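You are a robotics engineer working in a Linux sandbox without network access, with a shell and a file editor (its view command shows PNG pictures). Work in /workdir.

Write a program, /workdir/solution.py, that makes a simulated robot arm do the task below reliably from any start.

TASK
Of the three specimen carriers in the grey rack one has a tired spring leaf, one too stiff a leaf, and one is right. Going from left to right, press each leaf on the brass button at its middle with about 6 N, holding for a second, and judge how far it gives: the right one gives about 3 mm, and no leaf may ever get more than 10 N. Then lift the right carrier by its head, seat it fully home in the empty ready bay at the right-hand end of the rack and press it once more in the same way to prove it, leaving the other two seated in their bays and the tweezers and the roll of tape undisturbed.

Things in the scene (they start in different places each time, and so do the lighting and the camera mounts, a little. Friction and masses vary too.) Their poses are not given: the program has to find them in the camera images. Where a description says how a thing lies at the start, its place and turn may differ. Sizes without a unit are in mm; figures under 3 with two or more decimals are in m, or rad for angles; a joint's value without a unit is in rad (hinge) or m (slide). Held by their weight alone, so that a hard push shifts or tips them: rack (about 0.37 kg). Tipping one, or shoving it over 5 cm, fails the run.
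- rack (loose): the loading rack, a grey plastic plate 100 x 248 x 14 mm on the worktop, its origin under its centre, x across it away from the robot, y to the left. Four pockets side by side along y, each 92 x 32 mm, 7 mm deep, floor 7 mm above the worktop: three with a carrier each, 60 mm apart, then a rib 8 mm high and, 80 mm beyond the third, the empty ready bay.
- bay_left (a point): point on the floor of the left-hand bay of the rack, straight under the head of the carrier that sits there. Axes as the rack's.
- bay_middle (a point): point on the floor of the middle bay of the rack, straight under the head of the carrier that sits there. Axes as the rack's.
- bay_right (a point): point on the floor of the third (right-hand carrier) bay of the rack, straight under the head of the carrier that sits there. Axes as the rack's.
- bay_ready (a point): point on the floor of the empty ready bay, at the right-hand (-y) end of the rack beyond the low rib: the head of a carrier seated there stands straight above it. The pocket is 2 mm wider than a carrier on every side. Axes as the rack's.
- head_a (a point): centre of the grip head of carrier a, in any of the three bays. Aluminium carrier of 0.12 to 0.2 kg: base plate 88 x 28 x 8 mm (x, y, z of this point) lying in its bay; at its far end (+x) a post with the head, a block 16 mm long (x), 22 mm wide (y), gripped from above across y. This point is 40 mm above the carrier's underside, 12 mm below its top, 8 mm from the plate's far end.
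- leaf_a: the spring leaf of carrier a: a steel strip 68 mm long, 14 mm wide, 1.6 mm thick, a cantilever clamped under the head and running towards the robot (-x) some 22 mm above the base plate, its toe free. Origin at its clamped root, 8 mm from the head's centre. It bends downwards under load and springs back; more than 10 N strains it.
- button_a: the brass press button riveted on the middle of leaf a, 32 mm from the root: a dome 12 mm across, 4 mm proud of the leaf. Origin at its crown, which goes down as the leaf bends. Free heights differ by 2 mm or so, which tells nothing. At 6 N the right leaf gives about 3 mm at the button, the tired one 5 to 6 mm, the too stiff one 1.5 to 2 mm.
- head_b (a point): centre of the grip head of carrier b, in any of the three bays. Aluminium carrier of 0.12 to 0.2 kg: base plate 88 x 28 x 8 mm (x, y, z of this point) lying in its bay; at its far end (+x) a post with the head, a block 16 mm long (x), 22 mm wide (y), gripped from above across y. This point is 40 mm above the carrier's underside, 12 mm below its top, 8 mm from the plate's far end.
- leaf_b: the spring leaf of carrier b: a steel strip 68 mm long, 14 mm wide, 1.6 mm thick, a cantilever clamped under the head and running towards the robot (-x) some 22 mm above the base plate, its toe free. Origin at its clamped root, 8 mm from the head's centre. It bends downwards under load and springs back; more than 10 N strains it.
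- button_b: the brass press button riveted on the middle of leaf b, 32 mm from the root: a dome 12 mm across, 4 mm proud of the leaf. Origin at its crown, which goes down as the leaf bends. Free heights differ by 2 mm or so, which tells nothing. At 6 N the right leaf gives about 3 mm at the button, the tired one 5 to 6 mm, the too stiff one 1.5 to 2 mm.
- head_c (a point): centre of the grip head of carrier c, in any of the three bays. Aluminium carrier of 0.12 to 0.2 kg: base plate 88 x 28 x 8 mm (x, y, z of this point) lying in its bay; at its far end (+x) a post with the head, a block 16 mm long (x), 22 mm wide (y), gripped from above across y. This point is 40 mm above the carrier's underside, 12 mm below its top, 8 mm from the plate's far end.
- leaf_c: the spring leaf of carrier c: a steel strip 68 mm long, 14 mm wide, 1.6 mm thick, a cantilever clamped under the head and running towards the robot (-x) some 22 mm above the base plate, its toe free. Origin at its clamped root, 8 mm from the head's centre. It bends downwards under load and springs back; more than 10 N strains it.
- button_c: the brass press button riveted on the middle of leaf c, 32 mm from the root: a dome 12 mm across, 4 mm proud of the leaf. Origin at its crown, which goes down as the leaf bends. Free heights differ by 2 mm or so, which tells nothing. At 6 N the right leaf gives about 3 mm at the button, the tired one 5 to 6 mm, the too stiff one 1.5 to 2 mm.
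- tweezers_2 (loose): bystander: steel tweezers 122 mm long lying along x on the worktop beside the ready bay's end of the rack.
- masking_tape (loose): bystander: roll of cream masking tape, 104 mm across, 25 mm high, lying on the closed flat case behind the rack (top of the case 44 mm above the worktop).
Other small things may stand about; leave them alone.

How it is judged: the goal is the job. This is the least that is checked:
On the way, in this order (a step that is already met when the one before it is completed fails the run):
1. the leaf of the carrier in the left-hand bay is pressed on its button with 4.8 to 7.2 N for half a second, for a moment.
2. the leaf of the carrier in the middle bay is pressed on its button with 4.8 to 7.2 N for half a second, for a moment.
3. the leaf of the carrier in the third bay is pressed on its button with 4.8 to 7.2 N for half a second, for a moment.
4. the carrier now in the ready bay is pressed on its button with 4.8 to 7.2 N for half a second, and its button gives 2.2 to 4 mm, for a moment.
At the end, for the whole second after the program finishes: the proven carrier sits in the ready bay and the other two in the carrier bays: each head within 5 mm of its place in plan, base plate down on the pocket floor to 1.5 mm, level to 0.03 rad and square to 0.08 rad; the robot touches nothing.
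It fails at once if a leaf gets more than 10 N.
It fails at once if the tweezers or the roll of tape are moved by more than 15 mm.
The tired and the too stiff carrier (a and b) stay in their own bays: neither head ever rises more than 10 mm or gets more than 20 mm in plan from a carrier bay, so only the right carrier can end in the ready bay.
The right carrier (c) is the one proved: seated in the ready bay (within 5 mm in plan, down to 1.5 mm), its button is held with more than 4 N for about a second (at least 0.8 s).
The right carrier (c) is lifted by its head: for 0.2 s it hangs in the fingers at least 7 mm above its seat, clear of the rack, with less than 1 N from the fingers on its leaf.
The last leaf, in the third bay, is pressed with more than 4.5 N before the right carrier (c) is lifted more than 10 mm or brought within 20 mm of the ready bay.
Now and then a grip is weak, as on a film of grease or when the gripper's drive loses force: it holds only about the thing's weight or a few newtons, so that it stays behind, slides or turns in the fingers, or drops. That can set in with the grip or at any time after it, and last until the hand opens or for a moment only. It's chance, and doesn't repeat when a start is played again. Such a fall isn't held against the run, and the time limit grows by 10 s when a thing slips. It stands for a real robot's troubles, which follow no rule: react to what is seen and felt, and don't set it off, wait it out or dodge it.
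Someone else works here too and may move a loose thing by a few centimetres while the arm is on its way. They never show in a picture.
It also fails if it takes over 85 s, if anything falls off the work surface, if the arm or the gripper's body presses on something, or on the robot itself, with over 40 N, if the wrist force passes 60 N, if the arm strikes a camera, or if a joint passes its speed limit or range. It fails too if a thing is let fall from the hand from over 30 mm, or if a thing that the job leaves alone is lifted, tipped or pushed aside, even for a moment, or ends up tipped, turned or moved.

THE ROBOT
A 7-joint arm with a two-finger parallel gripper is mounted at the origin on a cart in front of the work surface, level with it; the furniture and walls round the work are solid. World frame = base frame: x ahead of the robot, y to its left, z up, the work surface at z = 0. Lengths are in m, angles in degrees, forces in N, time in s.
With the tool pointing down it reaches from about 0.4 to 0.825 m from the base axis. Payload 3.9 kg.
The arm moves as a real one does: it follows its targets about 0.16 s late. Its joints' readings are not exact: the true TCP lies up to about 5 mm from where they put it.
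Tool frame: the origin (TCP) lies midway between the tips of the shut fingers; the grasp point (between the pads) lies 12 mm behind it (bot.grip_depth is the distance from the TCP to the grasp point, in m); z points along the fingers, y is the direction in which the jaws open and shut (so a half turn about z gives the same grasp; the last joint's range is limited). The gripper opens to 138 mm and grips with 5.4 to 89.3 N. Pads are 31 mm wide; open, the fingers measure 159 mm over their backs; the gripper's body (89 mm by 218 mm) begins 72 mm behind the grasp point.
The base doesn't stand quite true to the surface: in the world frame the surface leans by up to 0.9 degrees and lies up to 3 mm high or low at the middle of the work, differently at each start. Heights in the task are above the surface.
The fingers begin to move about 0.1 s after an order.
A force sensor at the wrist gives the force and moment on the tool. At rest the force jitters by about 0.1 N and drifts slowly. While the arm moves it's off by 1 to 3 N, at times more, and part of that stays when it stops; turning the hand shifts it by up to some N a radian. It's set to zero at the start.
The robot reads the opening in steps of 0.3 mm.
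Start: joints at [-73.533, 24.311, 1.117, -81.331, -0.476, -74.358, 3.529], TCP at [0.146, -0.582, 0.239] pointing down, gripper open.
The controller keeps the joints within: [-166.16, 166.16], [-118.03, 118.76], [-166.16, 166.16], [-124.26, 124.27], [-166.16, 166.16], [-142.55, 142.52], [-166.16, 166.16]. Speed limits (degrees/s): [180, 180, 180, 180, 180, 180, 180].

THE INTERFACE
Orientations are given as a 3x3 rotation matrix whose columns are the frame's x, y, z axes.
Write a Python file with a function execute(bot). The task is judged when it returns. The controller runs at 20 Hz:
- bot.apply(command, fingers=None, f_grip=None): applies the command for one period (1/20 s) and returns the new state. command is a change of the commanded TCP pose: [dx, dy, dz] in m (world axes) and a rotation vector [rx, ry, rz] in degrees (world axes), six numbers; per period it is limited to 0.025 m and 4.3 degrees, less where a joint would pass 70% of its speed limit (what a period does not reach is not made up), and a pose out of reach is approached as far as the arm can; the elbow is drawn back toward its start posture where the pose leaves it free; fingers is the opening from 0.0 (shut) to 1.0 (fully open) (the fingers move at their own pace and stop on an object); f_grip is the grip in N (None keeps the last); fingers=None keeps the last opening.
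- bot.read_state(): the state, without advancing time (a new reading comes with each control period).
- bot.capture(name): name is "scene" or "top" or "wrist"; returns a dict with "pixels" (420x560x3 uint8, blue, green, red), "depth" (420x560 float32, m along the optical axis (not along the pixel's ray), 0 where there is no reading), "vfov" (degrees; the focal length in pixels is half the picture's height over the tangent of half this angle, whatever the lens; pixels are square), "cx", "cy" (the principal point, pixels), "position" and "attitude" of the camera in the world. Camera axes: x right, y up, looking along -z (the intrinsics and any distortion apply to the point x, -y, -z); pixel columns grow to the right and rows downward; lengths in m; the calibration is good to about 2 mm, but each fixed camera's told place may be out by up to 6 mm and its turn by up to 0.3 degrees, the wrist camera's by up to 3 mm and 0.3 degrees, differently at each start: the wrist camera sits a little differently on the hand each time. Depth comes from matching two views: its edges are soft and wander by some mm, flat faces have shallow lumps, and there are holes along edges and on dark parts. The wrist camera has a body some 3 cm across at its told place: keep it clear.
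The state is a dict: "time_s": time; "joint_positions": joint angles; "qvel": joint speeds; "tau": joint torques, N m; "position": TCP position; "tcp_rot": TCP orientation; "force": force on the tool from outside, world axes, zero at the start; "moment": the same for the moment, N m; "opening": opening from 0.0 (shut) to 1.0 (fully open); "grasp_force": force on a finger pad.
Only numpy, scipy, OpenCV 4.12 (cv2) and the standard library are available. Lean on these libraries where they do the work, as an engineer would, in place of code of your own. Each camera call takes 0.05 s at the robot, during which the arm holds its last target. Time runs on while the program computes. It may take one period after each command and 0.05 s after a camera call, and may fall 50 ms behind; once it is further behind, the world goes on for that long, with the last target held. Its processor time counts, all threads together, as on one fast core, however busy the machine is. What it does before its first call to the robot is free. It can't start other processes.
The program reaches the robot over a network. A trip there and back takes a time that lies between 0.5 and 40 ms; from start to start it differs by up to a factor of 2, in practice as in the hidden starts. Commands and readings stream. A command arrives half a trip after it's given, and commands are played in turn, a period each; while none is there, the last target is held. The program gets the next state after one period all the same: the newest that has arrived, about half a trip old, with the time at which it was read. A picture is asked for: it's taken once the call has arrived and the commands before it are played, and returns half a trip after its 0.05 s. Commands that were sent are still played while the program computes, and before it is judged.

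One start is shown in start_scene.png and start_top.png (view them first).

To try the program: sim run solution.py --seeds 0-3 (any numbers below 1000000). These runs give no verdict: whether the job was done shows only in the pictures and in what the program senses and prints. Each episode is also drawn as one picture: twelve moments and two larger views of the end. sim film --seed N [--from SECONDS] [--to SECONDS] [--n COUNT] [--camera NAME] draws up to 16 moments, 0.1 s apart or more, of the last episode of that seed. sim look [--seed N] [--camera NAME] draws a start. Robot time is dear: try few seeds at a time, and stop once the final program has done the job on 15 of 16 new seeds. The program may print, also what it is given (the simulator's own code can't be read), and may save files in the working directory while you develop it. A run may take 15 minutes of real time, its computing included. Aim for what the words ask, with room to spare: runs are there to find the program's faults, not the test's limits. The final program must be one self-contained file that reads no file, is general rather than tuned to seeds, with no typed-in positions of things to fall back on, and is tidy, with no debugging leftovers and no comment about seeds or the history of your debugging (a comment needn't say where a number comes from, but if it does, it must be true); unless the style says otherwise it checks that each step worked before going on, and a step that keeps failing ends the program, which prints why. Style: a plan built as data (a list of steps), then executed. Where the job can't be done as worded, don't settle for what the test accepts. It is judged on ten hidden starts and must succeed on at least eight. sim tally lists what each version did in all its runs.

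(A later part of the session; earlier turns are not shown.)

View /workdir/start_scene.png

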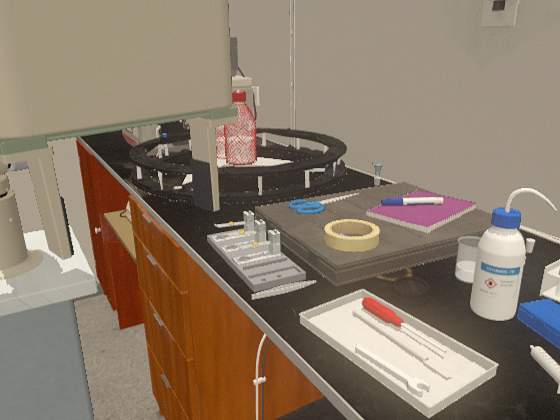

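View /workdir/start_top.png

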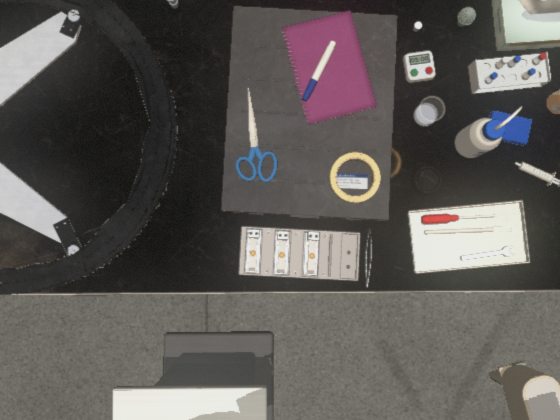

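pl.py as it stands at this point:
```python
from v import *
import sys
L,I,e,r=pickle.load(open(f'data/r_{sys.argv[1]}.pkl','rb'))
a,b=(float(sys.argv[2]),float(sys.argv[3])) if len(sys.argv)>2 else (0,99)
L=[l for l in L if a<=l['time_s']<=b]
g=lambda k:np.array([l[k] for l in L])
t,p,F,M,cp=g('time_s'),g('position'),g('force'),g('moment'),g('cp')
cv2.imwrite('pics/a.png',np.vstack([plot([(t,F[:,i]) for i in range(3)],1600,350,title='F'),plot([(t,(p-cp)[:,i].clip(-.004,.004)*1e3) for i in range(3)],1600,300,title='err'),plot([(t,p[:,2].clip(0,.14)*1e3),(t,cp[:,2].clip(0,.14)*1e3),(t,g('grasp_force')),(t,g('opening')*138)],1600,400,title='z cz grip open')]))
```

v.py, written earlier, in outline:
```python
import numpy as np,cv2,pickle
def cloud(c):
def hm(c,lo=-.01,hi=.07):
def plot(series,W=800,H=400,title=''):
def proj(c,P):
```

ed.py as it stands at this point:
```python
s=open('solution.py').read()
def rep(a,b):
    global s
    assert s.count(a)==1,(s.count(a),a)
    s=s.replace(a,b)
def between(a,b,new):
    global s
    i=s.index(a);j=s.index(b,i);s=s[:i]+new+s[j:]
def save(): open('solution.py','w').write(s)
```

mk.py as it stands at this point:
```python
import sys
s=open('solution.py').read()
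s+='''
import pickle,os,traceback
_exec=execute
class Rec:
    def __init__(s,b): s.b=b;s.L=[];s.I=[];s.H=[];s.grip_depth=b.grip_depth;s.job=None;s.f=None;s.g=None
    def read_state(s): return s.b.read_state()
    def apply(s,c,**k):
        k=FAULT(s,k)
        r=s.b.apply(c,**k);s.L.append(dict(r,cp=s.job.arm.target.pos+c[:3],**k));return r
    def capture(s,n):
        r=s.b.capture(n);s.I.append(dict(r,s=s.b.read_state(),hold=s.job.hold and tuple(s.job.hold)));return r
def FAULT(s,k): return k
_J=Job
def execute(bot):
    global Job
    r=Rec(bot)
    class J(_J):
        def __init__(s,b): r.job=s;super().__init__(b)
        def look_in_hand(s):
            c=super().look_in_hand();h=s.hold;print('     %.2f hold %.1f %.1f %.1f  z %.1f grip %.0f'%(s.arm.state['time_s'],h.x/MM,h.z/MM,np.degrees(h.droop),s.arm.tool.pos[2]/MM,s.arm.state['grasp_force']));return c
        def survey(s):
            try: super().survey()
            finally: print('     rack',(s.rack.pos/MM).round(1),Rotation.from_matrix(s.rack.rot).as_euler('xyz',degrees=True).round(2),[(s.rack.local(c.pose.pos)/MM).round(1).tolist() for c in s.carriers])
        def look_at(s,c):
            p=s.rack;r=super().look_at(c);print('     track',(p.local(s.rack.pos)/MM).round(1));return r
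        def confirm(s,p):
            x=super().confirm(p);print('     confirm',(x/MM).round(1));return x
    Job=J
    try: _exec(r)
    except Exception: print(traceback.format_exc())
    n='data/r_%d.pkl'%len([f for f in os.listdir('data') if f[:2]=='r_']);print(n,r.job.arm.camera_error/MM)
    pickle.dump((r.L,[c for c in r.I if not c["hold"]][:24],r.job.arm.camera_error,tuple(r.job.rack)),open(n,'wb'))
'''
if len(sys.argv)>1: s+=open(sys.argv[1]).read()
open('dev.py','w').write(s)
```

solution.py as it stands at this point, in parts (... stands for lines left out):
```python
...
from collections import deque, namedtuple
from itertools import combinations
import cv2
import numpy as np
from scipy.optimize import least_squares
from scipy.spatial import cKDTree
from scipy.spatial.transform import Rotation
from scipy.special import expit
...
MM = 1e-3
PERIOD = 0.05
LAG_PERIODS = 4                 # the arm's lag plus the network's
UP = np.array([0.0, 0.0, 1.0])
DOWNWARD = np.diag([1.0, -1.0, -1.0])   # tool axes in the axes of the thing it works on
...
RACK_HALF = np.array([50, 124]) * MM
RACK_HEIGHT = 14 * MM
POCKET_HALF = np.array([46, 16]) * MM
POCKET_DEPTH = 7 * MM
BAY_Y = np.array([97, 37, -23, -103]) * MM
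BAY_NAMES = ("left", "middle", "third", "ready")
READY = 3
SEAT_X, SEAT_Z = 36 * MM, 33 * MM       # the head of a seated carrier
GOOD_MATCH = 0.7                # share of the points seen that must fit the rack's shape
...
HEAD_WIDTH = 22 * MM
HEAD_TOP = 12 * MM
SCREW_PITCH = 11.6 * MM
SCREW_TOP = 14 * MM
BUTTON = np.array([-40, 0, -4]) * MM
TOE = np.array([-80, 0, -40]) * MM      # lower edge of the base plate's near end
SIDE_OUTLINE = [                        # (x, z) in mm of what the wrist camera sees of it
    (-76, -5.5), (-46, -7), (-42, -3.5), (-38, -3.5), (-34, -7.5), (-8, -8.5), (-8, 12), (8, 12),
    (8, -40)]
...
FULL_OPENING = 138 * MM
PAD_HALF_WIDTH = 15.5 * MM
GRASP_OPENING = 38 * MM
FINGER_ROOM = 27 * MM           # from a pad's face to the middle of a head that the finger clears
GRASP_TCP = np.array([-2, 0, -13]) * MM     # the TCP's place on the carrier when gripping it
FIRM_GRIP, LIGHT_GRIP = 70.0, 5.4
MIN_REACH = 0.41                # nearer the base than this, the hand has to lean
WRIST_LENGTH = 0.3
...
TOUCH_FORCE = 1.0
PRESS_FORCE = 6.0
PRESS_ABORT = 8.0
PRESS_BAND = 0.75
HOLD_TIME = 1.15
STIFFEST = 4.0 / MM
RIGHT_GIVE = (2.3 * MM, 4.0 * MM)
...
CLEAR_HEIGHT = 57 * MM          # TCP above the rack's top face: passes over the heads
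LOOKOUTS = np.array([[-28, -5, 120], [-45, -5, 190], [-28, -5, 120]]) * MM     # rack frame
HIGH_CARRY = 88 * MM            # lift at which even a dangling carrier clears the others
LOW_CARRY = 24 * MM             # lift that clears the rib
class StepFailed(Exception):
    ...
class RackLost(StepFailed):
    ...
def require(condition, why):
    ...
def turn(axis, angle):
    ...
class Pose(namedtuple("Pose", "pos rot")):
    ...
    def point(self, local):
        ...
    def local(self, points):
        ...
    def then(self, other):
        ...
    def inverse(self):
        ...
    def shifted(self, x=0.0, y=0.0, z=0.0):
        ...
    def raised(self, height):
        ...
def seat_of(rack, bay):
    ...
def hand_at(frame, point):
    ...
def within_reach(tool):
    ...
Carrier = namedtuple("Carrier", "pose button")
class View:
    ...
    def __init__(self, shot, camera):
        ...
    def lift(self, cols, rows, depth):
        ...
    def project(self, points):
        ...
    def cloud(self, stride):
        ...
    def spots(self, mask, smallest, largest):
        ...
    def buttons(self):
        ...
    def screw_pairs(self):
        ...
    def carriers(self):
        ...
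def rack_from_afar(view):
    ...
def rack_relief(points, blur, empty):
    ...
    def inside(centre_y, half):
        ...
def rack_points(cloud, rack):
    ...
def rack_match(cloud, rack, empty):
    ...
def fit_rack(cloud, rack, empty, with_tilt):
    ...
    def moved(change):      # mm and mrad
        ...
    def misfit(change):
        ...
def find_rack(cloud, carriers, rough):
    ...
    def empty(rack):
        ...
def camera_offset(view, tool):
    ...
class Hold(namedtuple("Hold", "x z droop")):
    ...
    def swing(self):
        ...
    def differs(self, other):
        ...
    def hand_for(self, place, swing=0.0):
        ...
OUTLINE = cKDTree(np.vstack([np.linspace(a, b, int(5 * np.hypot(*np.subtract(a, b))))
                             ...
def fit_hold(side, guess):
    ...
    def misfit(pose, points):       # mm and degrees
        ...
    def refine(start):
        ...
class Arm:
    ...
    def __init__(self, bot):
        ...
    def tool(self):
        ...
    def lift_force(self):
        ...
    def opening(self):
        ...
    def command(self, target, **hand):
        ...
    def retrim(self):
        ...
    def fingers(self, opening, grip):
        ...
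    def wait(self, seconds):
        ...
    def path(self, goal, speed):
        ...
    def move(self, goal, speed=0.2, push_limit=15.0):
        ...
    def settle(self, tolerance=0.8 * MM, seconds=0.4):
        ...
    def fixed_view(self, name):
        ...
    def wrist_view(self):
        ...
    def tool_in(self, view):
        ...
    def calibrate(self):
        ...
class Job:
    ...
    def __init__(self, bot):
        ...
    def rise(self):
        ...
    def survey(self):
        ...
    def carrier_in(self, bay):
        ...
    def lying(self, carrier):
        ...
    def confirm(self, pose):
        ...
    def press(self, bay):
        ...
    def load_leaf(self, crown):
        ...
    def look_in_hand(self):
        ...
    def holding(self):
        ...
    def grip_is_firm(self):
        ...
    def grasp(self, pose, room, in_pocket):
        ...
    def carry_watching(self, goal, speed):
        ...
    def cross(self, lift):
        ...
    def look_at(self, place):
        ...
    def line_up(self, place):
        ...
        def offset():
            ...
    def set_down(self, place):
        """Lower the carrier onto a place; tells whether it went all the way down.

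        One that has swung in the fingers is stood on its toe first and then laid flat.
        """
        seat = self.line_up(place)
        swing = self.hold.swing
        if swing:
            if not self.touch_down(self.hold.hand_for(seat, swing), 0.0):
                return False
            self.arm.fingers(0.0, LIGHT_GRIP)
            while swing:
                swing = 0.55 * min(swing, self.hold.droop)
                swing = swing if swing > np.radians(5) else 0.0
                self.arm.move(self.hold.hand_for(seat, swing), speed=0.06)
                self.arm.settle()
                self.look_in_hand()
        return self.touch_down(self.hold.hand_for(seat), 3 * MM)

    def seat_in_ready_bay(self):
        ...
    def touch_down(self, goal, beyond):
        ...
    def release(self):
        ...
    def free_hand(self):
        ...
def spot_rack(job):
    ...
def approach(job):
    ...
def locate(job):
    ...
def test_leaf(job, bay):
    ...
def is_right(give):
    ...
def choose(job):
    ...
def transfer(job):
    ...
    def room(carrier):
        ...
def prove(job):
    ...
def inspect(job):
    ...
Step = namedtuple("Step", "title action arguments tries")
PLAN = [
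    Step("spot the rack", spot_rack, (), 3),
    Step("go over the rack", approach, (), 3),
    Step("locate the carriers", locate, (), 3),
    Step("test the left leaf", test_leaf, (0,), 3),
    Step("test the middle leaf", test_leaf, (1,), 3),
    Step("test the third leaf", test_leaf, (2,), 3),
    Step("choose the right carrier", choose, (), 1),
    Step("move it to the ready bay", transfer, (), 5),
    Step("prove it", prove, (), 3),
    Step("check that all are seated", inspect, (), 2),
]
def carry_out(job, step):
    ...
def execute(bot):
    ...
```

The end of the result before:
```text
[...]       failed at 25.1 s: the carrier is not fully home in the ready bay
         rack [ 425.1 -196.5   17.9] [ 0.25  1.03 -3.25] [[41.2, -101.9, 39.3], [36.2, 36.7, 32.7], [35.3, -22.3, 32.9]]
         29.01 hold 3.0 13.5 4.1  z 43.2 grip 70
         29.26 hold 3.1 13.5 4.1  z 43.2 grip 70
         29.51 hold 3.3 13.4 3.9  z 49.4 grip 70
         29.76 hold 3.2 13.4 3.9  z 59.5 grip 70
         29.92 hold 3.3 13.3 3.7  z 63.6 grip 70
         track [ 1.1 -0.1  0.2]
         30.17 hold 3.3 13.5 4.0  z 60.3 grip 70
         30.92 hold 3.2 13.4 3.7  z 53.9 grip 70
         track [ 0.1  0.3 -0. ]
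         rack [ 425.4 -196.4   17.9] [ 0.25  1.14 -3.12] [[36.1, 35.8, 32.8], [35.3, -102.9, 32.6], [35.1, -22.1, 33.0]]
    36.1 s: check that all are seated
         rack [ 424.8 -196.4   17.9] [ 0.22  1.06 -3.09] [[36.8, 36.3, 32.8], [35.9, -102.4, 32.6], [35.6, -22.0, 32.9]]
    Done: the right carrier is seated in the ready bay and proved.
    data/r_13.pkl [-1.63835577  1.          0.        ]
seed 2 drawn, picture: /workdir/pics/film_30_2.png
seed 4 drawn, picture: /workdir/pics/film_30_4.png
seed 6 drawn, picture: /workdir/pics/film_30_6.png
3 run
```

```bash
cd /workdir; sim film --seed 6 --from 18 --to 23.5 --n 12 --camera wrist; ls -t data | head -3; python3 pl.py 13 15 25
```

View /workdir/pics/a.png

```text
picture: /workdir/pics/part_1_6.png
r_13.pkl
r_21.pkl
r_19.pkl
```

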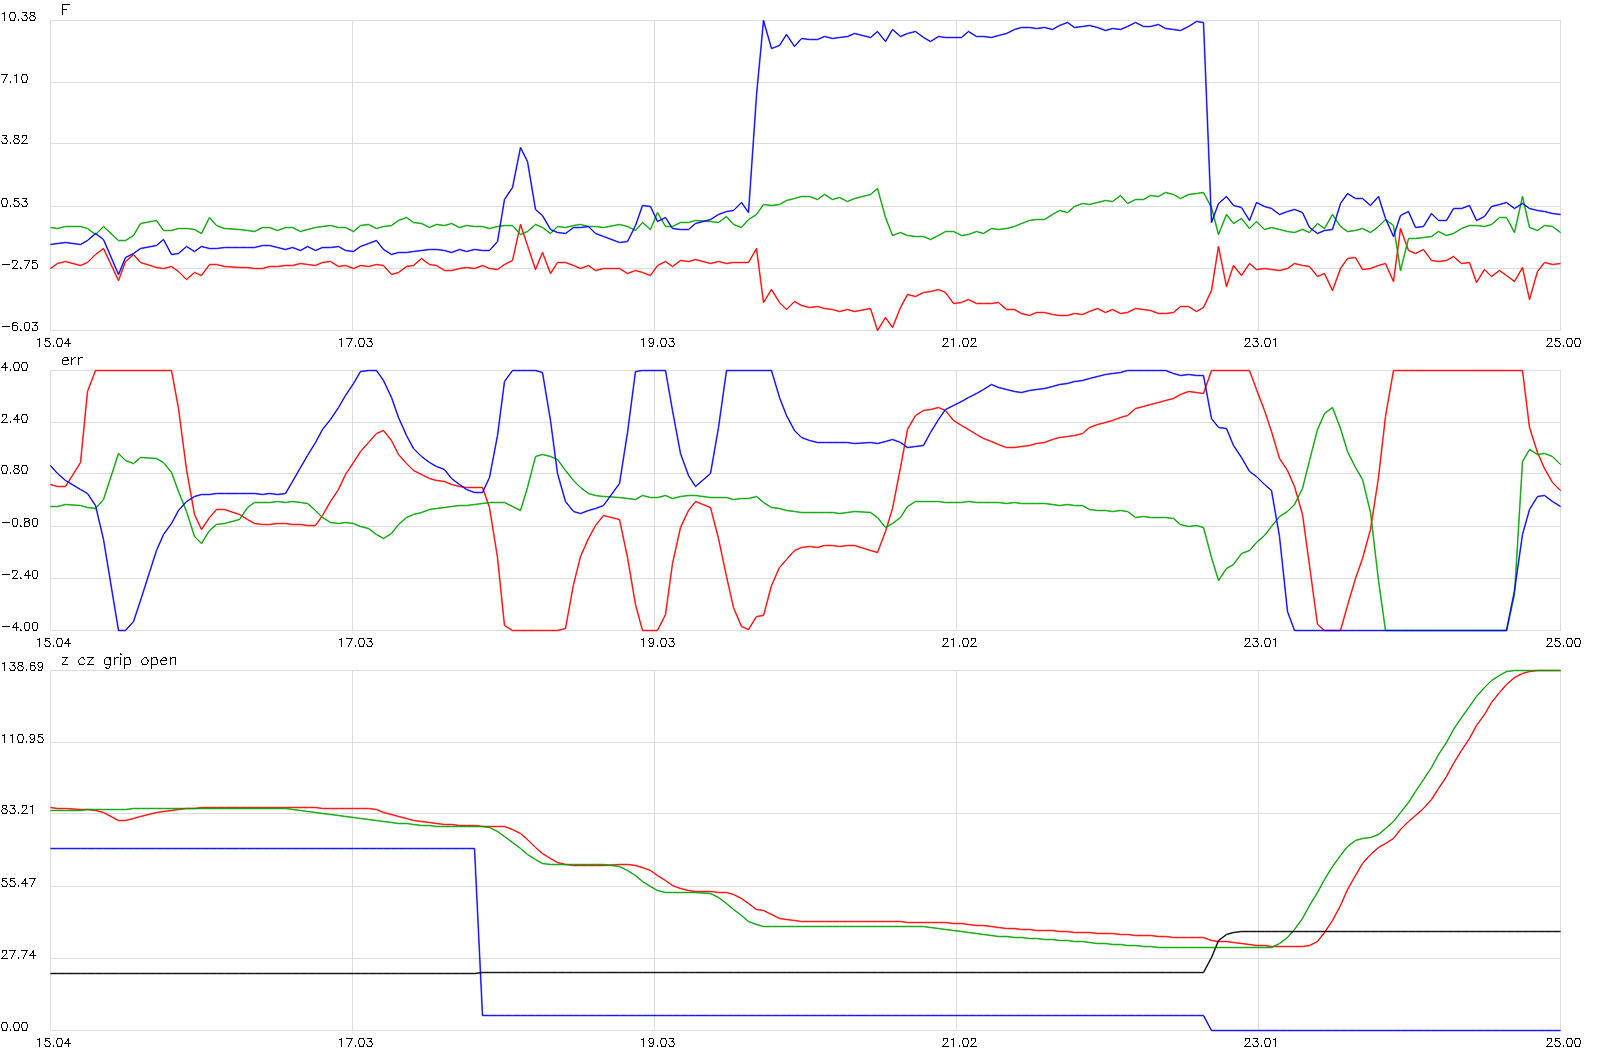

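```bash
cd /workdir; rm data/r_*; sed -i 's/\[c for c in r.I if not c\["hold"\]\]\[:24\]/[c for c in r.I if not c["hold"] or c["s"]["grasp_force"]>5.2 and c["s"]["grasp_force"]<5.6][:24]/' mk.py; python3 mk.py f.py; sim run dev.py --seeds 6 | grep -v -e confirm -e 'grip [1234]$' | sed -n '18,50p'; python3 - <<'E'
from v import *
from solution import *
L,I,e,r=pickle.load(open('data/r_0.pkl','rb'));r=Pose(*r)
H=[c for c in I if c['hold'] and c['s']['time_s']>15][:4];out=[]
for c in H:
    v=View(c,Pose(c['position']-c['s']['tcp_rot']@e,c['attitude']));q=r.local(v.cloud(1))*1e3;q=q[abs(q[:,1]+103)<5]
    im=np.full((420,560,3),255,np.uint8)
    for p in q: cv2.circle(im,(int(220+p[0]*4),int(360-p[2]*4)),0,(0,0,255))
    t=r.local(c['s']['position'])*1e3;cv2.rectangle(im,(int(220+t[0]*4-62),int(360-t[2]*4)),(int(220+t[0]*4+62),0),(255,0,0))
    cv2.polylines(im,[np.int32([(20,360),(36,360),(36,388),(404,388),(404,360),(420,360)])],False,0)
    out.append(np.vstack([c['pixels'],im]))
cv2.imwrite('pics/a.png',np.hstack(out))
E
```

View /workdir/pics/a.png

```text
         11.57 hold 1.9 13.3 -0.8  z 122.9 grip 70
         11.77 hold 2.0 13.1 -0.7  z 112.3 grip 5
         11.87 hold 1.9 13.0 -1.0  z 103.3 grip 5
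    inj end 22.01 1.971897647017613
         14.54 hold 2.9 11.2 27.7  z 98.0 grip 70
         15.14 hold 2.9 11.1 27.9  z 85.3 grip 70
         track [0.2 0.3 0.1]
         15.39 hold 2.9 11.1 27.7  z 83.9 grip 70
         15.64 hold 2.9 11.1 27.8  z 82.1 grip 70
         16.04 hold 2.9 11.0 27.9  z 85.3 grip 70
         track [-0.2 -0.6 -0. ]
         19.34 hold 2.6 11.0 14.1  z 58.4 grip 5
         19.95 hold 2.4 10.8 6.9  z 49.6 grip 5
         20.95 hold 0.2 15.8 4.1  z 40.6 grip 5
         rack [ 425.1 -196.4   17.8] [ 0.28  1.11 -3.32] [[36.1, 36.1, 33.0], [40.8, -101.5, 39.5], [35.1, -22.0, 32.9]]
      failed at 25.8 s: the carrier is not fully home in the ready bay
         rack [ 425.  -196.2   17.8] [ 0.27  1.15 -3.47] [[41.3, -101.6, 39.7], [36.1, 36.8, 32.6], [35.1, -21.6, 32.8]]
         29.57 hold 2.0 13.4 -0.7  z 43.1 grip 70
         29.82 hold 2.1 13.4 -0.1  z 43.1 grip 70
         30.07 hold 2.0 13.4 -0.4  z 49.0 grip 70
         30.32 hold 1.8 13.4 -0.3  z 59.4 grip 70
         30.48 hold 2.1 13.3 -0.7  z 63.1 grip 70
         track [ 0.8 -0.4  0.4]
         30.73 hold 2.0 13.4 -0.3  z 59.8 grip 70
         31.48 hold 2.0 13.4 -0.5  z 53.3 grip 70
         track [ 0.2  0.4 -0.1]
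         rack [ 425.  -196.2   17.9] [ 0.24  1.15 -3.19] [[36.3, 36.3, 32.8], [35.4, -102.5, 32.8], [35.1, -22.2, 32.7]]
    36.8 s: check that all are seated
         rack [ 425.2 -196.3   17.8] [ 0.23  1.12 -3.17] [[36.1, 36.2, 32.9], [35.0, -102.6, 32.6], [34.9, -22.5, 32.9]]
    Done: the right carrier is seated in the ready bay and proved.
    data/r_0.pkl [-1.67556362  1.1         0.        ]
seed 6 drawn, picture: /workdir/pics/film_31_6.png
1 run
```

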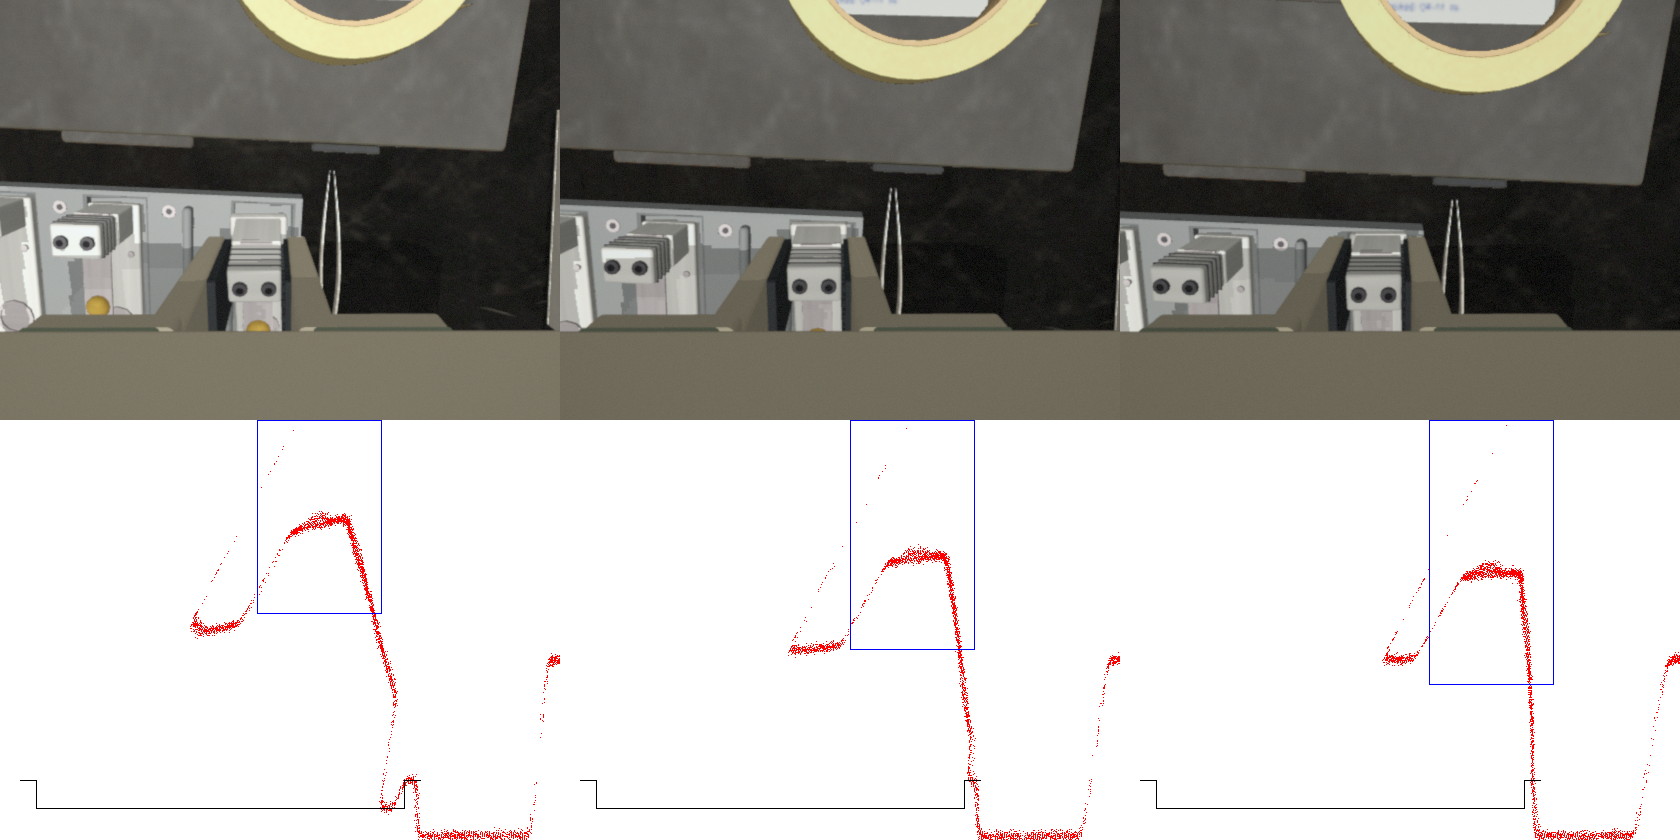

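```bash
cd /workdir; python3 - <<'E'
from ed import *
rep('''                self.arm.move(self.hold.hand_for(seat, swing), speed=0.06)
                self.arm.settle()
                self.look_in_hand()
''','''                self.arm.move(self.hold.hand_for(seat, swing).raised(MM), speed=0.025)
                self.arm.settle()
                seat = self.look_at(place)
''')
save()
E
rm data/r_*; python3 mk.py f.py; sim run dev.py --seeds 2,6 | grep -v -e confirm -e 'grip [1234]$' -e 'grip 70'; cat solution.py | sed -n '290,$p'
```

```text
seed 2: ran (24.44 s, 0.3 s of it while the program computed)
  peaks (forces smoothed over 0.04 s; joint_speed as a share of its limit): {'wrist_N': 6.41, 'joint_speed': 0.15}
  printed:
    0.0 s: spot the rack
    0.1 s: go over the rack
    3.8 s: locate the carriers
         rack [ 428.2 -190.6   10.7] [ 0.59  0.4  -3.7 ] [[35.4, 97.3, 32.9], [34.9, 37.4, 33.2], [35.7, -22.5, 33.2]]
    4.3 s: pick
    CASE (-190, 0, 1.5, 20)
    4.3 s: move it to the ready bay
         9.93 hold 1.7 13.2 -0.3  z 121.1 grip 5
         10.03 hold 1.7 13.2 -0.0  z 122.4 grip 5
    inj end 22.01 1.989309269702062
         track [ 0.7  0.2 -0. ]
         track [-0.1 -0.1 -0. ]
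         17.10 hold 1.7 11.9 12.3  z 46.5 grip 5
         track [-1.5  0.4 -0. ]
         18.10 hold 1.8 11.7 7.1  z 40.9 grip 5
         track [0.1 0.1 0. ]
         19.20 hold 1.6 11.6 -0.1  z 31.1 grip 5
         track [-0.2 -0.  -0. ]
         rack [ 426.6 -190.1   10.7] [ 0.5   0.48 -4.99] [[35.7, -104.2, 32.9], [35.0, 37.2, 33.1], [35.4, -22.9, 32.7]]
    22.6 s: check that all are seated
         rack [ 426.6 -190.2   10.7] [ 0.49  0.36 -5.14] [[36.0, -103.8, 33.1], [34.8, 36.8, 32.8], [35.6, -22.7, 33.0]]
    Done: the right carrier is seated in the ready bay and proved.
    data/r_0.pkl [-3.9276855  0.6        0.       ]
seed 6: ran (26.49 s, 0.88 s of it while the program computed)
  peaks (forces smoothed over 0.04 s; joint_speed as a share of its limit): {'wrist_N': 3.95, 'joint_speed': 0.14}
  printed:
    0.0 s: spot the rack
    0.1 s: go over the rack
    3.8 s: locate the carriers
         rack [ 427.2 -196.3   17.8] [ 0.45  1.11 -1.43] [[36.6, 97.4, 32.6], [36.2, 36.9, 32.7], [35.0, -21.4, 32.8]]
    4.4 s: pick
    CASE (-196, 0, 3.0, 38)
    4.4 s: move it to the ready bay
         8.85 hold 2.0 13.2 -0.7  z 38.2 grip 35
         track [-0.3  0.5  0.1]
         9.50 hold 2.1 13.0 0.8  z 40.4 grip 33
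         track [-0.1 -0.4  0.1]
      failed at 11.4 s: the grip gave way, so the carrier was put back
    inj the carrier has left the fingers
    inj end 21.95 0.0
         rack [ 427.2 -196.3   17.8] [ 0.3   1.11 -1.58] [[36.2, 36.4, 32.9], [35.2, -21.7, 33.1]]
      failed at 16.1 s: cannot see the rack with its carriers upright (2 seen)
         rack [ 427.1 -196.3   17.8] [ 0.28  1.11 -1.61] [[36.3, 36.4, 33.0], [35.1, -22.0, 33.0]]
      failed at 19.1 s: cannot see the rack with its carriers upright (2 seen)
         rack [ 427.2 -196.2   17.8] [ 0.29  1.09 -1.51] [[36.2, 36.5, 32.6], [35.0, -21.8, 32.8]]
      failed at 22.1 s: cannot see the rack with its carriers upright (2 seen)
         rack [ 427.1 -196.3   17.8] [ 0.31  1.11 -1.59] [[36.3, 36.7, 33.0], [35.1, -21.6, 33.1]]
      failed at 25.1 s: cannot see the rack with its carriers upright (2 seen)
    Stopped: could not move it to the ready bay.
    data/r_1.pkl [-1.62645016  1.1         0.        ]
seed 2 drawn, picture: /workdir/pics/film_33_2.png
seed 6 drawn, picture: /workdir/pics/film_33_6.png
2 run
    dark_seam = np.where(np.abs(np.arange(-55, 56)) < 25, -1.0, 1.0)
    score = np.correlate(strip.mean(axis=0), dark_seam - dark_seam.mean(), "valid")
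    seam = ys[0, len(dark_seam) // 2 + np.argmax(score)]
    return np.array([face - PAD_HALF_WIDTH, seam, 0.0])


class Hold(namedtuple("Hold", "x z droop")):
    """How a carrier sits in the fingers.

    x and z place its head from the TCP, forwards and upwards; droop is the angle by which it has
    swung toe-down about the line between the pads.
    """

    @property
    def swing(self):
        """The droop if it is too large for a lean of the hand to make up, or else zero."""
        return self.droop if self.droop > np.radians(5) else 0.0

    def differs(self, other):
        return (np.hypot(self.x - other.x, self.z - other.z) > 2 * MM
                or abs(self.droop - other.droop) > np.radians(4))

    def hand_for(self, place, swing=0.0):
        """The hand's pose that has the carrier flat on a place, or on its toe at an angle."""
        lean = 0.0
        if not swing and not self.swing and abs(self.droop) > np.radians(1.5):
            lean = max(self.droop, np.radians(-12))
        # A steep toe needs room at the pocket's end wall.
        toe = TOE + [max(8 * np.sin(swing) - 2.5, -0.3) * MM, 0, 0]
        head = place.then(Pose(toe - turn("y", -swing) @ TOE, turn("y", lean)))
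        return hand_at(head, [-self.x, 0, -self.z])


OUTLINE = cKDTree(np.vstack([np.linspace(a, b, int(5 * np.hypot(*np.subtract(a, b))))
                             for a, b in zip(SIDE_OUTLINE, SIDE_OUTLINE[1:])]))


def fit_hold(side, guess):
    """Fit the carrier's outline to (x, z) points seen between the fingers."""
    def misfit(pose, points):       # mm and degrees
        cos, sin = np.cos(np.radians(pose[2])), np.sin(np.radians(pose[2]))
        gaps, _ = OUTLINE.query((points - pose[:2]) @ [[cos, -sin], [sin, cos]],
                                distance_upper_bound=4.0)
        return np.minimum(gaps, 4.0)

    def refine(start):
        return least_squares(lambda change: misfit(start + change, side), np.zeros(3),
                             loss="cauchy", max_nfev=12, ftol=1e-3).x + start

    side = side / MM
    pose = refine(np.array([guess.x / MM, guess.z / MM, np.degrees(guess.droop)]))
    if np.mean(misfit(pose, side) < 1.5) < 0.65:
        grid = np.mgrid[-6:11:4, -8:19:3, 0:71:7].reshape(3, -1).T.astype(float)
        few = side[::max(1, len(side) // 60)]
        other = refine(min(grid, key=lambda start: misfit(start, few).sum()))
        pose = min(pose, other, key=lambda fit: misfit(fit, side).sum())
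    return Hold(pose[0] * MM, pose[1] * MM, np.radians(pose[2]))


# ---------------------------------------------------------------- the arm

class Arm:
    """The robot, with its commanded pose and its wrist camera's correction."""

    def __init__(self, bot):
        self.bot = bot
        self.state = bot.read_state()
        self.target = self.tool
        self.recent = deque(maxlen=2 * LAG_PERIODS)     # the last targets
        self.offsets = None     # of the tool from its target, while it hardly moves
        self.mount = None
        self.camera_error = np.zeros(3)

    @property
    def tool(self):
        return Pose(self.state["position"], self.state["tcp_rot"])

    @property
    def lift_force(self):
        return self.state["force"][2]

    @property
    def opening(self):
        return self.state["opening"] * FULL_OPENING

    def command(self, target, **hand):
        spin = Rotation.from_matrix(target.rot @ self.target.rot.T).as_rotvec(degrees=True)
        self.state = self.bot.apply(np.append(target.pos - self.target.pos, spin), **hand)
        self.target = target
        self.recent.append(target)
        if (self.offsets is not None and len(self.recent) == self.recent.maxlen
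                and np.linalg.norm(target.pos - self.recent[0].pos) < 2 * MM):
            due = self.recent[-LAG_PERIODS]
            twist = Rotation.from_matrix(due.rot.T @ self.tool.rot).as_rotvec()
            self.offsets.append(np.append(self.tool.pos - due.pos, twist))

    def retrim(self):
        """Correct the commanded pose, which cannot be read, by the tool's usual offset from it.

        Joint friction holds the arm a few mm off its target at times, hence the median.
        """
        if self.offsets:
            usual = np.median(self.offsets, axis=0)
            self.offsets = list(np.subtract(self.offsets, usual))
            self.target = Pose(self.target.pos + usual[:3],
                               self.target.rot @ Rotation.from_rotvec(usual[3:]).as_matrix())
            self.recent.clear()

    def fingers(self, opening, grip):
        self.command(self.target, fingers=opening / FULL_OPENING, f_grip=grip)

    def wait(self, seconds):
        """Hold still; returns the mean upward force on the tool meanwhile."""
        forces = []
        for _ in range(round(seconds / PERIOD)):
            self.command(self.target)
            forces.append(self.lift_force)
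        return np.mean(forces)

    def path(self, goal, speed):
        """The poses, a period apart, of a smooth straight move with a mean speed."""
        start, goal = self.target, within_reach(goal)
        spin = Rotation.from_matrix(goal.rot @ start.rot.T).as_rotvec()
        distance = np.linalg.norm(goal.pos - start.pos)
        seconds = max(distance / speed, 2.5 * np.sqrt(distance), np.linalg.norm(spin) / 0.55)
        for t in np.linspace(0, 1, int(seconds / PERIOD) + 3)[1:]:
            share = t * t * (3 - 2 * t)
            yield Pose(start.pos + share * (goal.pos - start.pos),
                       Rotation.from_rotvec(share * spin).as_matrix() @ start.rot)

    def move(self, goal, speed=0.2, push_limit=15.0):
        """Move through free space; backs off and fails if the hand runs into something."""
        start, force = self.target, self.state["force"]
        for pose in self.path(goal, speed):
            self.command(pose)
            if np.linalg.norm(self.state["force"] - force) > push_limit:
                for way_back in self.path(start, speed):
                    self.command(way_back)
                raise StepFailed("the hand ran into something")

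    def settle(self, tolerance=0.8 * MM, seconds=0.4):
        self.wait(LAG_PERIODS * PERIOD)
        for _ in range(round(seconds / PERIOD)):
            if np.linalg.norm(self.tool.pos - self.target.pos) < tolerance:
                break
            self.command(self.target)

    def fixed_view(self, name):
        shot = self.bot.capture(name)
        return View(shot, Pose(shot["position"], shot["attitude"]))

    def wrist_view(self):
        view = self.fixed_view("wrist")
        if self.mount is not None:
            tool = view.camera.then(self.mount.inverse())
            view.camera = Pose(view.camera.pos - tool.rot @ self.camera_error, view.camera.rot)
        return view

    def tool_in(self, view):
        """The tool's pose at the moment of a wrist picture."""
        return view.camera.then(self.mount.inverse()).shifted(*self.camera_error)

    def calibrate(self):
        """After a first move, with the fingers shut: trim the arm and see how the camera sits."""
        self.wait(0.7)
        self.offsets = []
        self.wait(0.5)
        self.retrim()
        view = self.fixed_view("wrist")
        error = camera_offset(view, self.tool)
        require(np.all(np.abs(error) < 6 * MM), "the fingers do not show where they should")
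        self.mount, self.camera_error = self.tool.inverse().then(view.camera), error


# ---------------------------------------------------------------- the job

class Job:
    """What is known of the scene, and the actions that the plan's steps are made of."""

    def __init__(self, bot):
        self.arm = Arm(bot)
        self.rack = None
        self.carriers = []
        self.gives = {}             # by bay
        self.button_heights = {}    # above the rack's top face, by the carrier's first bay
        self.right_bay = None
        self.hold = None
        self.clearing = GRASP_OPENING   # the opening that clears the head and its neighbours

    # -- looking

    def rise(self):
        """Go straight up until the fingers clear the heads."""
        self.arm.retrim()
        missing = CLEAR_HEIGHT - self.rack.local(self.arm.target.pos)[2]
        if missing > MM:
            self.arm.move(self.arm.target.raised(missing))

    def survey(self):
        """Look at the whole rack and locate it and the carriers that are not in the hand."""
        self.rise()
        for lookout in LOOKOUTS:
            self.arm.move(hand_at(self.rack, lookout))
            self.arm.settle()
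            view = self.arm.wrist_view()
            self.carriers = [carrier for carrier in view.carriers()
                             if self.rack.local(carrier.pose.pos)[2] < 2 * CLEAR_HEIGHT]
            rack = find_rack(view.cloud(3), self.carriers, self.rack)
            self.rack = rack or self.rack
            if rack and len(self.carriers) == (2 if self.hold else 3):
                return
        raise StepFailed(f"cannot see the rack with its carriers upright "
                         f"({len(self.carriers)} seen)")

    def carrier_in(self, bay):
        """The carrier that sits flat in a bay, or None."""
        for carrier in self.carriers:
            head = seat_of(self.rack, bay).inverse().then(carrier.pose)
            roll, pitch, yaw = Rotation.from_matrix(head.rot).as_euler("xyz")
            height = self.rack.local(carrier.button)[2]
            free_height = self.button_heights.get(self.right_bay if bay == READY else bay, height)
            if (np.all(np.abs(head.pos) < np.array([4.5, 4.5, 1.5]) * MM)
                    and abs(height - free_height) < 1.5 * MM
                    and abs(yaw) < 0.07 and max(abs(roll), abs(pitch)) < 0.12):
                return carrier
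        return None

    def lying(self, carrier):
        """A carrier's pose for gripping: level unless clearly tilted, and never tilted far."""
        pose = carrier.pose
        roll, pitch, yaw = Rotation.from_matrix(self.rack.rot.T @ pose.rot).as_euler("xyz")
        tilt = [np.clip(angle, -0.33, 0.33) if abs(angle) > 0.07 else 0.0 for angle in (roll, pitch)]
        return Pose(pose.pos, self.rack.rot @ turn("xyz", [*tilt, yaw]))

    def confirm(self, pose):
        """From close above, check that a carrier is still there; returns its small shift."""
        top = pose.point([0, 0, SCREW_TOP])
        shifts = [(a + b) / 2 - top for a, b in self.arm.wrist_view().screw_pairs()]
        shift = min(shifts, key=np.linalg.norm, default=None)
        require(shift is not None and np.linalg.norm(shift) < 5 * MM,
                "the carrier is no longer where it was seen")
        return shift

    # -- pressing

    def press(self, bay):
        """Press the button of the carrier in a bay; returns its give at the test force."""
        arm, carrier = self.arm, self.carrier_in(bay)
        require(carrier is not None, f"no carrier is seated in the {BAY_NAMES[bay]} bay")
        arm.fingers(0.0, FIRM_GRIP)
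        self.rise()
        # A little towards the toe, so that the fingers' edge stays off the bending leaf.
        spot = Pose(carrier.button, self.rack.rot).shifted(x=-2 * MM)
        arm.move(hand_at(spot, [0, 0, CLEAR_HEIGHT - self.rack.local(spot.pos)[2]]))
        arm.settle()
        spot = Pose(spot.pos + self.confirm(carrier.pose), spot.rot)
        require(arm.opening < 2 * MM, "the fingers are not shut")
        arm.move(hand_at(spot, [0, 0, 8 * MM]), speed=0.04, push_limit=5.0)
        arm.settle()
        try:
            self.confirm(carrier.pose)
            give = self.load_leaf(spot.pos[2])
            self.confirm(carrier.pose)
            return give
        finally:
            arm.move(arm.target.raised(7 * MM), speed=0.01)
            self.rise()

    def load_leaf(self, crown):
        """Creep down onto a button, bring the force to the test force and hold it there."""
        arm, creep = self.arm, 0.22 * MM
        idle = [arm.wait(0.2)]
        while arm.lift_force - np.median(idle[-12:]) < TOUCH_FORCE:
            require(arm.target.pos[2] > crown - 9 * MM, "the fingers did not meet the button")
            idle.append(arm.lift_force)
            arm.command(arm.target.raised(-creep))
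        zero = np.median(idle[-16:-4] or idle)
        heights, forces, steps = [], [], [creep] * LAG_PERIODS
        stiffness, held = STIFFEST, 0.0
        while held < HOLD_TIME:
            force = arm.lift_force - zero
            require(force < PRESS_ABORT, "the force on the leaf rose too far")
            require(len(steps) < 6 / PERIOD and arm.target.pos[2] > crown - 15 * MM,
                    "the force on the leaf did not settle at the test force")
            if force < TOUCH_FORCE:
                heights, forces = [], []
            heights.append(arm.tool.pos[2])
            forces.append(force)
            if np.ptp(forces) > 1.5 and np.ptp(heights) > 0.3 * MM:
                stiffness = np.clip(-np.polyfit(heights, forces, 1)[0], 0.8 / MM, 2 * STIFFEST)
            excess = np.mean(forces[-3:]) - PRESS_FORCE
            held = held + PERIOD if abs(excess) < PRESS_BAND else 0.0
            # Aim a little short, as the arm runs on, and back off only if need be, as it hunts.
            to_go = (PRESS_FORCE - 0.2 - force) / stiffness - sum(steps[-LAG_PERIODS:])
            steps.append(np.clip(0.22 * to_go, -creep if excess > PRESS_BAND else 0.0, creep))
            arm.command(arm.target.raised(-steps[-1]))
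        give = PRESS_FORCE / stiffness
        require(abs(heights[-1] + give - crown) < 7 * MM, "what was pressed is not the button")
        print(f"  held {np.mean(forces[-20:]):.1f} N (peak {max(forces):.1f} N), "
              f"give {give / MM:.1f} mm")
        return give

    # -- carrying

    def look_in_hand(self):
        """Update how the carrier sits in the fingers; returns the picture's points."""
        view = self.arm.wrist_view()
        cloud = view.cloud(2)
        x, y, z = (self.arm.tool_in(view).local(cloud) @ DOWNWARD).T
        between = ((np.abs(y) < 5 * MM) & (np.hypot(x, z - 12 * MM) < 50 * MM) & (z < 32 * MM)
                   & (x < np.maximum(16 * MM, 22 * MM - z))
                   & (self.rack.local(cloud)[:, 2] > 4 * MM))
        require(self.holding() and between.sum() > 40, "the carrier has left the fingers")
        hold = fit_hold(np.column_stack([x[between], z[between]]), self.hold)
        require(abs(hold.x) < PAD_HALF_WIDTH + 5 * MM and hold.z > -HEAD_TOP,
                "the carrier's head has slid out of the fingers")
        self.hold = hold
        return cloud

    def holding(self):
        return self.arm.opening > HEAD_WIDTH - 5 * MM and self.arm.state["grasp_force"] > 0.2

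    def grip_is_firm(self):
        return self.holding() and self.arm.state["grasp_force"] > FIRM_GRIP / 2

    def grasp(self, pose, room, in_pocket):
        """Take a carrier by its head, which has some room to the next; returns its pose."""
        arm = self.arm
        self.clearing = np.clip(2 * (room - FINGER_ROOM), HEAD_WIDTH + 5 * MM, GRASP_OPENING)
        self.rise()
        arm.fingers(self.clearing, FIRM_GRIP)
        arm.move(hand_at(pose, [GRASP_TCP[0], 0, HEAD_TOP + 14 * MM]))
        arm.settle()
        pose = Pose(pose.pos + self.confirm(pose), pose.rot)
        if in_pocket:
            # The hand swings sideways when its joints reverse. Coming up to the grip from a
            # little below gets that over with before it can drag the rack by the carrier.
            arm.move(hand_at(pose, GRASP_TCP).raised(-7 * MM), speed=0.05, push_limit=8.0)
            arm.wait(LAG_PERIODS * PERIOD)
        arm.move(hand_at(pose, GRASP_TCP), speed=0.05, push_limit=8.0)
        arm.settle(seconds=1.5)
        arm.fingers(0.0, FIRM_GRIP)
        arm.wait(0.45)
        self.hold = Hold(-GRASP_TCP[0], -GRASP_TCP[2], 0.0)
        require(abs(arm.opening - HEAD_WIDTH) < 3 * MM, "the fingers did not close on the head")
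        self.look_in_hand()
        return pose

    def carry_watching(self, goal, speed):
        """Move the carrier, looking at it on the way; stops and returns False if it slips."""
        before, was_firm = self.hold, self.grip_is_firm()
        for count, pose in enumerate(self.arm.path(goal, speed), 1):
            self.arm.command(pose)
            if count % 4 == 0:
                self.look_in_hand()
            if self.hold.differs(before) or (was_firm and not self.grip_is_firm()):
                return False
        return True

    def cross(self, lift):
        """Take the carrier up to a height and across until it is over the ready bay."""
        over_bay = self.hold.hand_for(seat_of(self.rack, READY))
        if lift < HIGH_CARRY and self.carry_watching(over_bay.raised(lift), 0.09):
            return
        over_bay = over_bay.raised(HIGH_CARRY)
        missing = over_bay.pos[2] - self.arm.target.pos[2]
        if missing > 5 * MM:
            self.arm.move(self.arm.target.raised(missing), speed=0.1)
        self.arm.move(over_bay, speed=0.16)

    def look_at(self, place):
        """Look at the carrier and the rack; returns the pose for a place, a bay or a pose."""
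        cloud = self.look_in_hand()[::2]
        if isinstance(place, Pose):
            return place
        empty = self.right_bay, READY
        rack = fit_rack(cloud, self.rack, empty, with_tilt=False)
        if np.linalg.norm(rack.pos - self.rack.pos) > 5 * MM:
            rack = fit_rack(cloud, rack, empty, with_tilt=False)
        if rack_match(cloud, rack, empty) < GOOD_MATCH:
            raise RackLost("the rack is no longer where it was seen")
        self.rack = rack
        return seat_of(rack, place)

    def line_up(self, place):
        """Bring the carrier's lowest edge to just above a place; returns the place's pose."""
        hover = POCKET_DEPTH + 9 * MM

        def offset():
            goal = self.hold.hand_for(seat, self.hold.swing)
            return goal, seat.local(self.arm.target.pos) - seat.local(goal.pos)

        seat = self.look_at(place)
        for _ in range(4):
            goal, away = offset()
            self.carry_watching(goal.raised(np.clip(away[2], 0, hover)), 0.12)
            self.arm.settle()
            seat = self.look_at(place)
            _, away = offset()
            if np.hypot(*away[:2]) < MM and away[2] < hover + 3 * MM:
                break
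        return seat

    def set_down(self, place):
        """Lower the carrier onto a place; tells whether it went all the way down.

        One that has swung in the fingers is stood on its toe first and then laid flat.
        """
        seat = self.line_up(place)
        swing = self.hold.swing
        if swing:
            if not self.touch_down(self.hold.hand_for(seat, swing), 0.0):
                return False
            self.arm.fingers(0.0, LIGHT_GRIP)
            while swing:
                swing = 0.55 * min(swing, self.hold.droop)
                swing = swing if swing > np.radians(5) else 0.0
                self.arm.move(self.hold.hand_for(seat, swing).raised(MM), speed=0.025)
                self.arm.settle()
                seat = self.look_at(place)
        return self.touch_down(self.hold.hand_for(seat), 3 * MM)

    def seat_in_ready_bay(self):
        for _ in range(3):
            try:
                if self.set_down(READY):
                    return
                print("  the carrier caught on the pocket's rim")
                self.arm.move(self.arm.target.raised(10 * MM))
            except RackLost as why:
                print(f"  {why}")
                self.arm.move(self.arm.target.raised(HIGH_CARRY))
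                self.survey()
                self.cross(HIGH_CARRY)
        raise StepFailed("the carrier does not go down into the ready bay")

    def touch_down(self, goal, beyond):
        """Lower the hand to a pose or a little beyond, until it bears; tells if it got there."""
        arm = self.arm
        for pose in arm.path(goal.raised(arm.target.pos[2] - goal.pos[2]), 0.1):
            arm.command(pose)
        zero = arm.wait(0.2)
        while arm.lift_force - zero < 3.5 and arm.target.pos[2] > goal.pos[2] - beyond:
            near = arm.target.pos[2] - goal.pos[2] < 1.5 * MM
            arm.command(arm.target.raised(-0.2 * MM if near else -0.4 * MM))
        arm.wait(LAG_PERIODS * PERIOD)
        return arm.tool.pos[2] - goal.pos[2] < 3.5 * MM

    def release(self):
        self.arm.fingers(self.clearing, LIGHT_GRIP)
        self.arm.wait(0.5)
        self.hold = None

    def free_hand(self):
        """After a failure: stand whatever is held on what lies below it, and let go."""
        if self.hold is None:
            return
        if self.holding():
            height = self.rack.local(self.arm.target.pos)[2] - SEAT_Z - GRASP_TCP[2]
            self.touch_down(self.arm.target.raised(-height), POCKET_DEPTH)
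        self.release()


# ---------------------------------------------------------------- the steps

def spot_rack(job):
    job.arm.fingers(0.0, FIRM_GRIP)
    job.rack = rack_from_afar(job.arm.fixed_view("top"))


def approach(job):
    job.arm.move(hand_at(job.rack, LOOKOUTS[0]), speed=0.22)
    job.arm.calibrate()


def locate(job):
    job.survey()
    carriers = [job.carrier_in(bay) for bay in range(READY)]
    require(all(carriers), "the three carriers are not all seated in their bays")
    job.button_heights = {bay: job.rack.local(c.button)[2] for bay, c in enumerate(carriers)}


def test_leaf(job, bay):
    job.gives[bay] = job.press(bay)


def is_right(give):
    return RIGHT_GIVE[0] < give < RIGHT_GIVE[1]


def choose(job):
    stiff, right, tired = sorted(job.gives, key=job.gives.get)
    require(is_right(job.gives[right]), "no leaf between the stiff and the tired one gives 3 mm")
    job.right_bay = right
    print(f"  {BAY_NAMES[right]} is right, {BAY_NAMES[tired]} tired, {BAY_NAMES[stiff]} too stiff")


def transfer(job):
    if job.carrier_in(READY):
        return
    others = [seat_of(job.rack, bay).pos for bay in range(READY) if bay != job.right_bay]

    def room(carrier):
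        return np.linalg.norm((others - carrier.pose.pos)[:, :2], axis=1).min()

    carrier = max(job.carriers, key=room)
    require(carrier.pose.rot[2, 2] > np.cos(np.radians(40)), "the right carrier has fallen over")
    in_own_bay = job.carrier_in(job.right_bay) is not None
    origin = job.grasp(job.lying(carrier), room(carrier), in_own_bay)
    if not job.grip_is_firm():
        job.release()
        raise StepFailed("the grip was weak")
    passes_others = any(job.rack.local(p)[1] < job.rack.local(origin.pos)[1] for p in others)
    lift = HIGH_CARRY if passes_others else LOW_CARRY
    lift_off = job.rack.local(origin.pos)[2] - SEAT_Z
    if not job.carry_watching(job.arm.target.raised(max(lift - lift_off, 15 * MM)), 0.1):
        job.set_down(job.right_bay if in_own_bay else origin)
        job.release()
        raise StepFailed("the grip gave way, so the carrier was put back")
    job.cross(lift)
    job.seat_in_ready_bay()
    job.release()
    job.survey()
    require(job.carrier_in(READY), "the carrier is not fully home in the ready bay")


def prove(job):
    require(is_right(job.press(READY)), "the leaf in the ready bay does not give about 3 mm")


def inspect(job):
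    job.survey()
    for bay, name in enumerate(BAY_NAMES):
        require(bay == job.right_bay or job.carrier_in(bay), f"the {name} bay's carrier is not seated")


Step = namedtuple("Step", "title action arguments tries")

PLAN = [
    Step("spot the rack", spot_rack, (), 3),
    Step("go over the rack", approach, (), 3),
    Step("locate the carriers", locate, (), 3),
    Step("test the left leaf", test_leaf, (0,), 3),
    Step("test the middle leaf", test_leaf, (1,), 3),
    Step("test the third leaf", test_leaf, (2,), 3),
    Step("choose the right carrier", choose, (), 1),
    Step("move it to the ready bay", transfer, (), 5),
    Step("prove it", prove, (), 3),
    Step("check that all are seated", inspect, (), 2),
]


def carry_out(job, step):
    """Try a step, with a fresh look before each new try; tells whether it worked."""
    for attempt in range(step.tries):
        try:
            if attempt and job.arm.mount is not None:
                job.survey()
            step.action(job, *step.arguments)
            return True
        except StepFailed as why:
            print(f"  failed at {job.arm.state['time_s']:.1f} s: {why}")
            job.free_hand()
    return False


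def execute(bot):
    job = Job(bot)
    for step in PLAN:
        print(f"{job.arm.state['time_s']:.1f} s: {step.title}")
        if not carry_out(job, step):
            print(f"Stopped: could not {step.title}.")
            return
    print("Done: the right carrier is seated in the ready bay and proved.")
```

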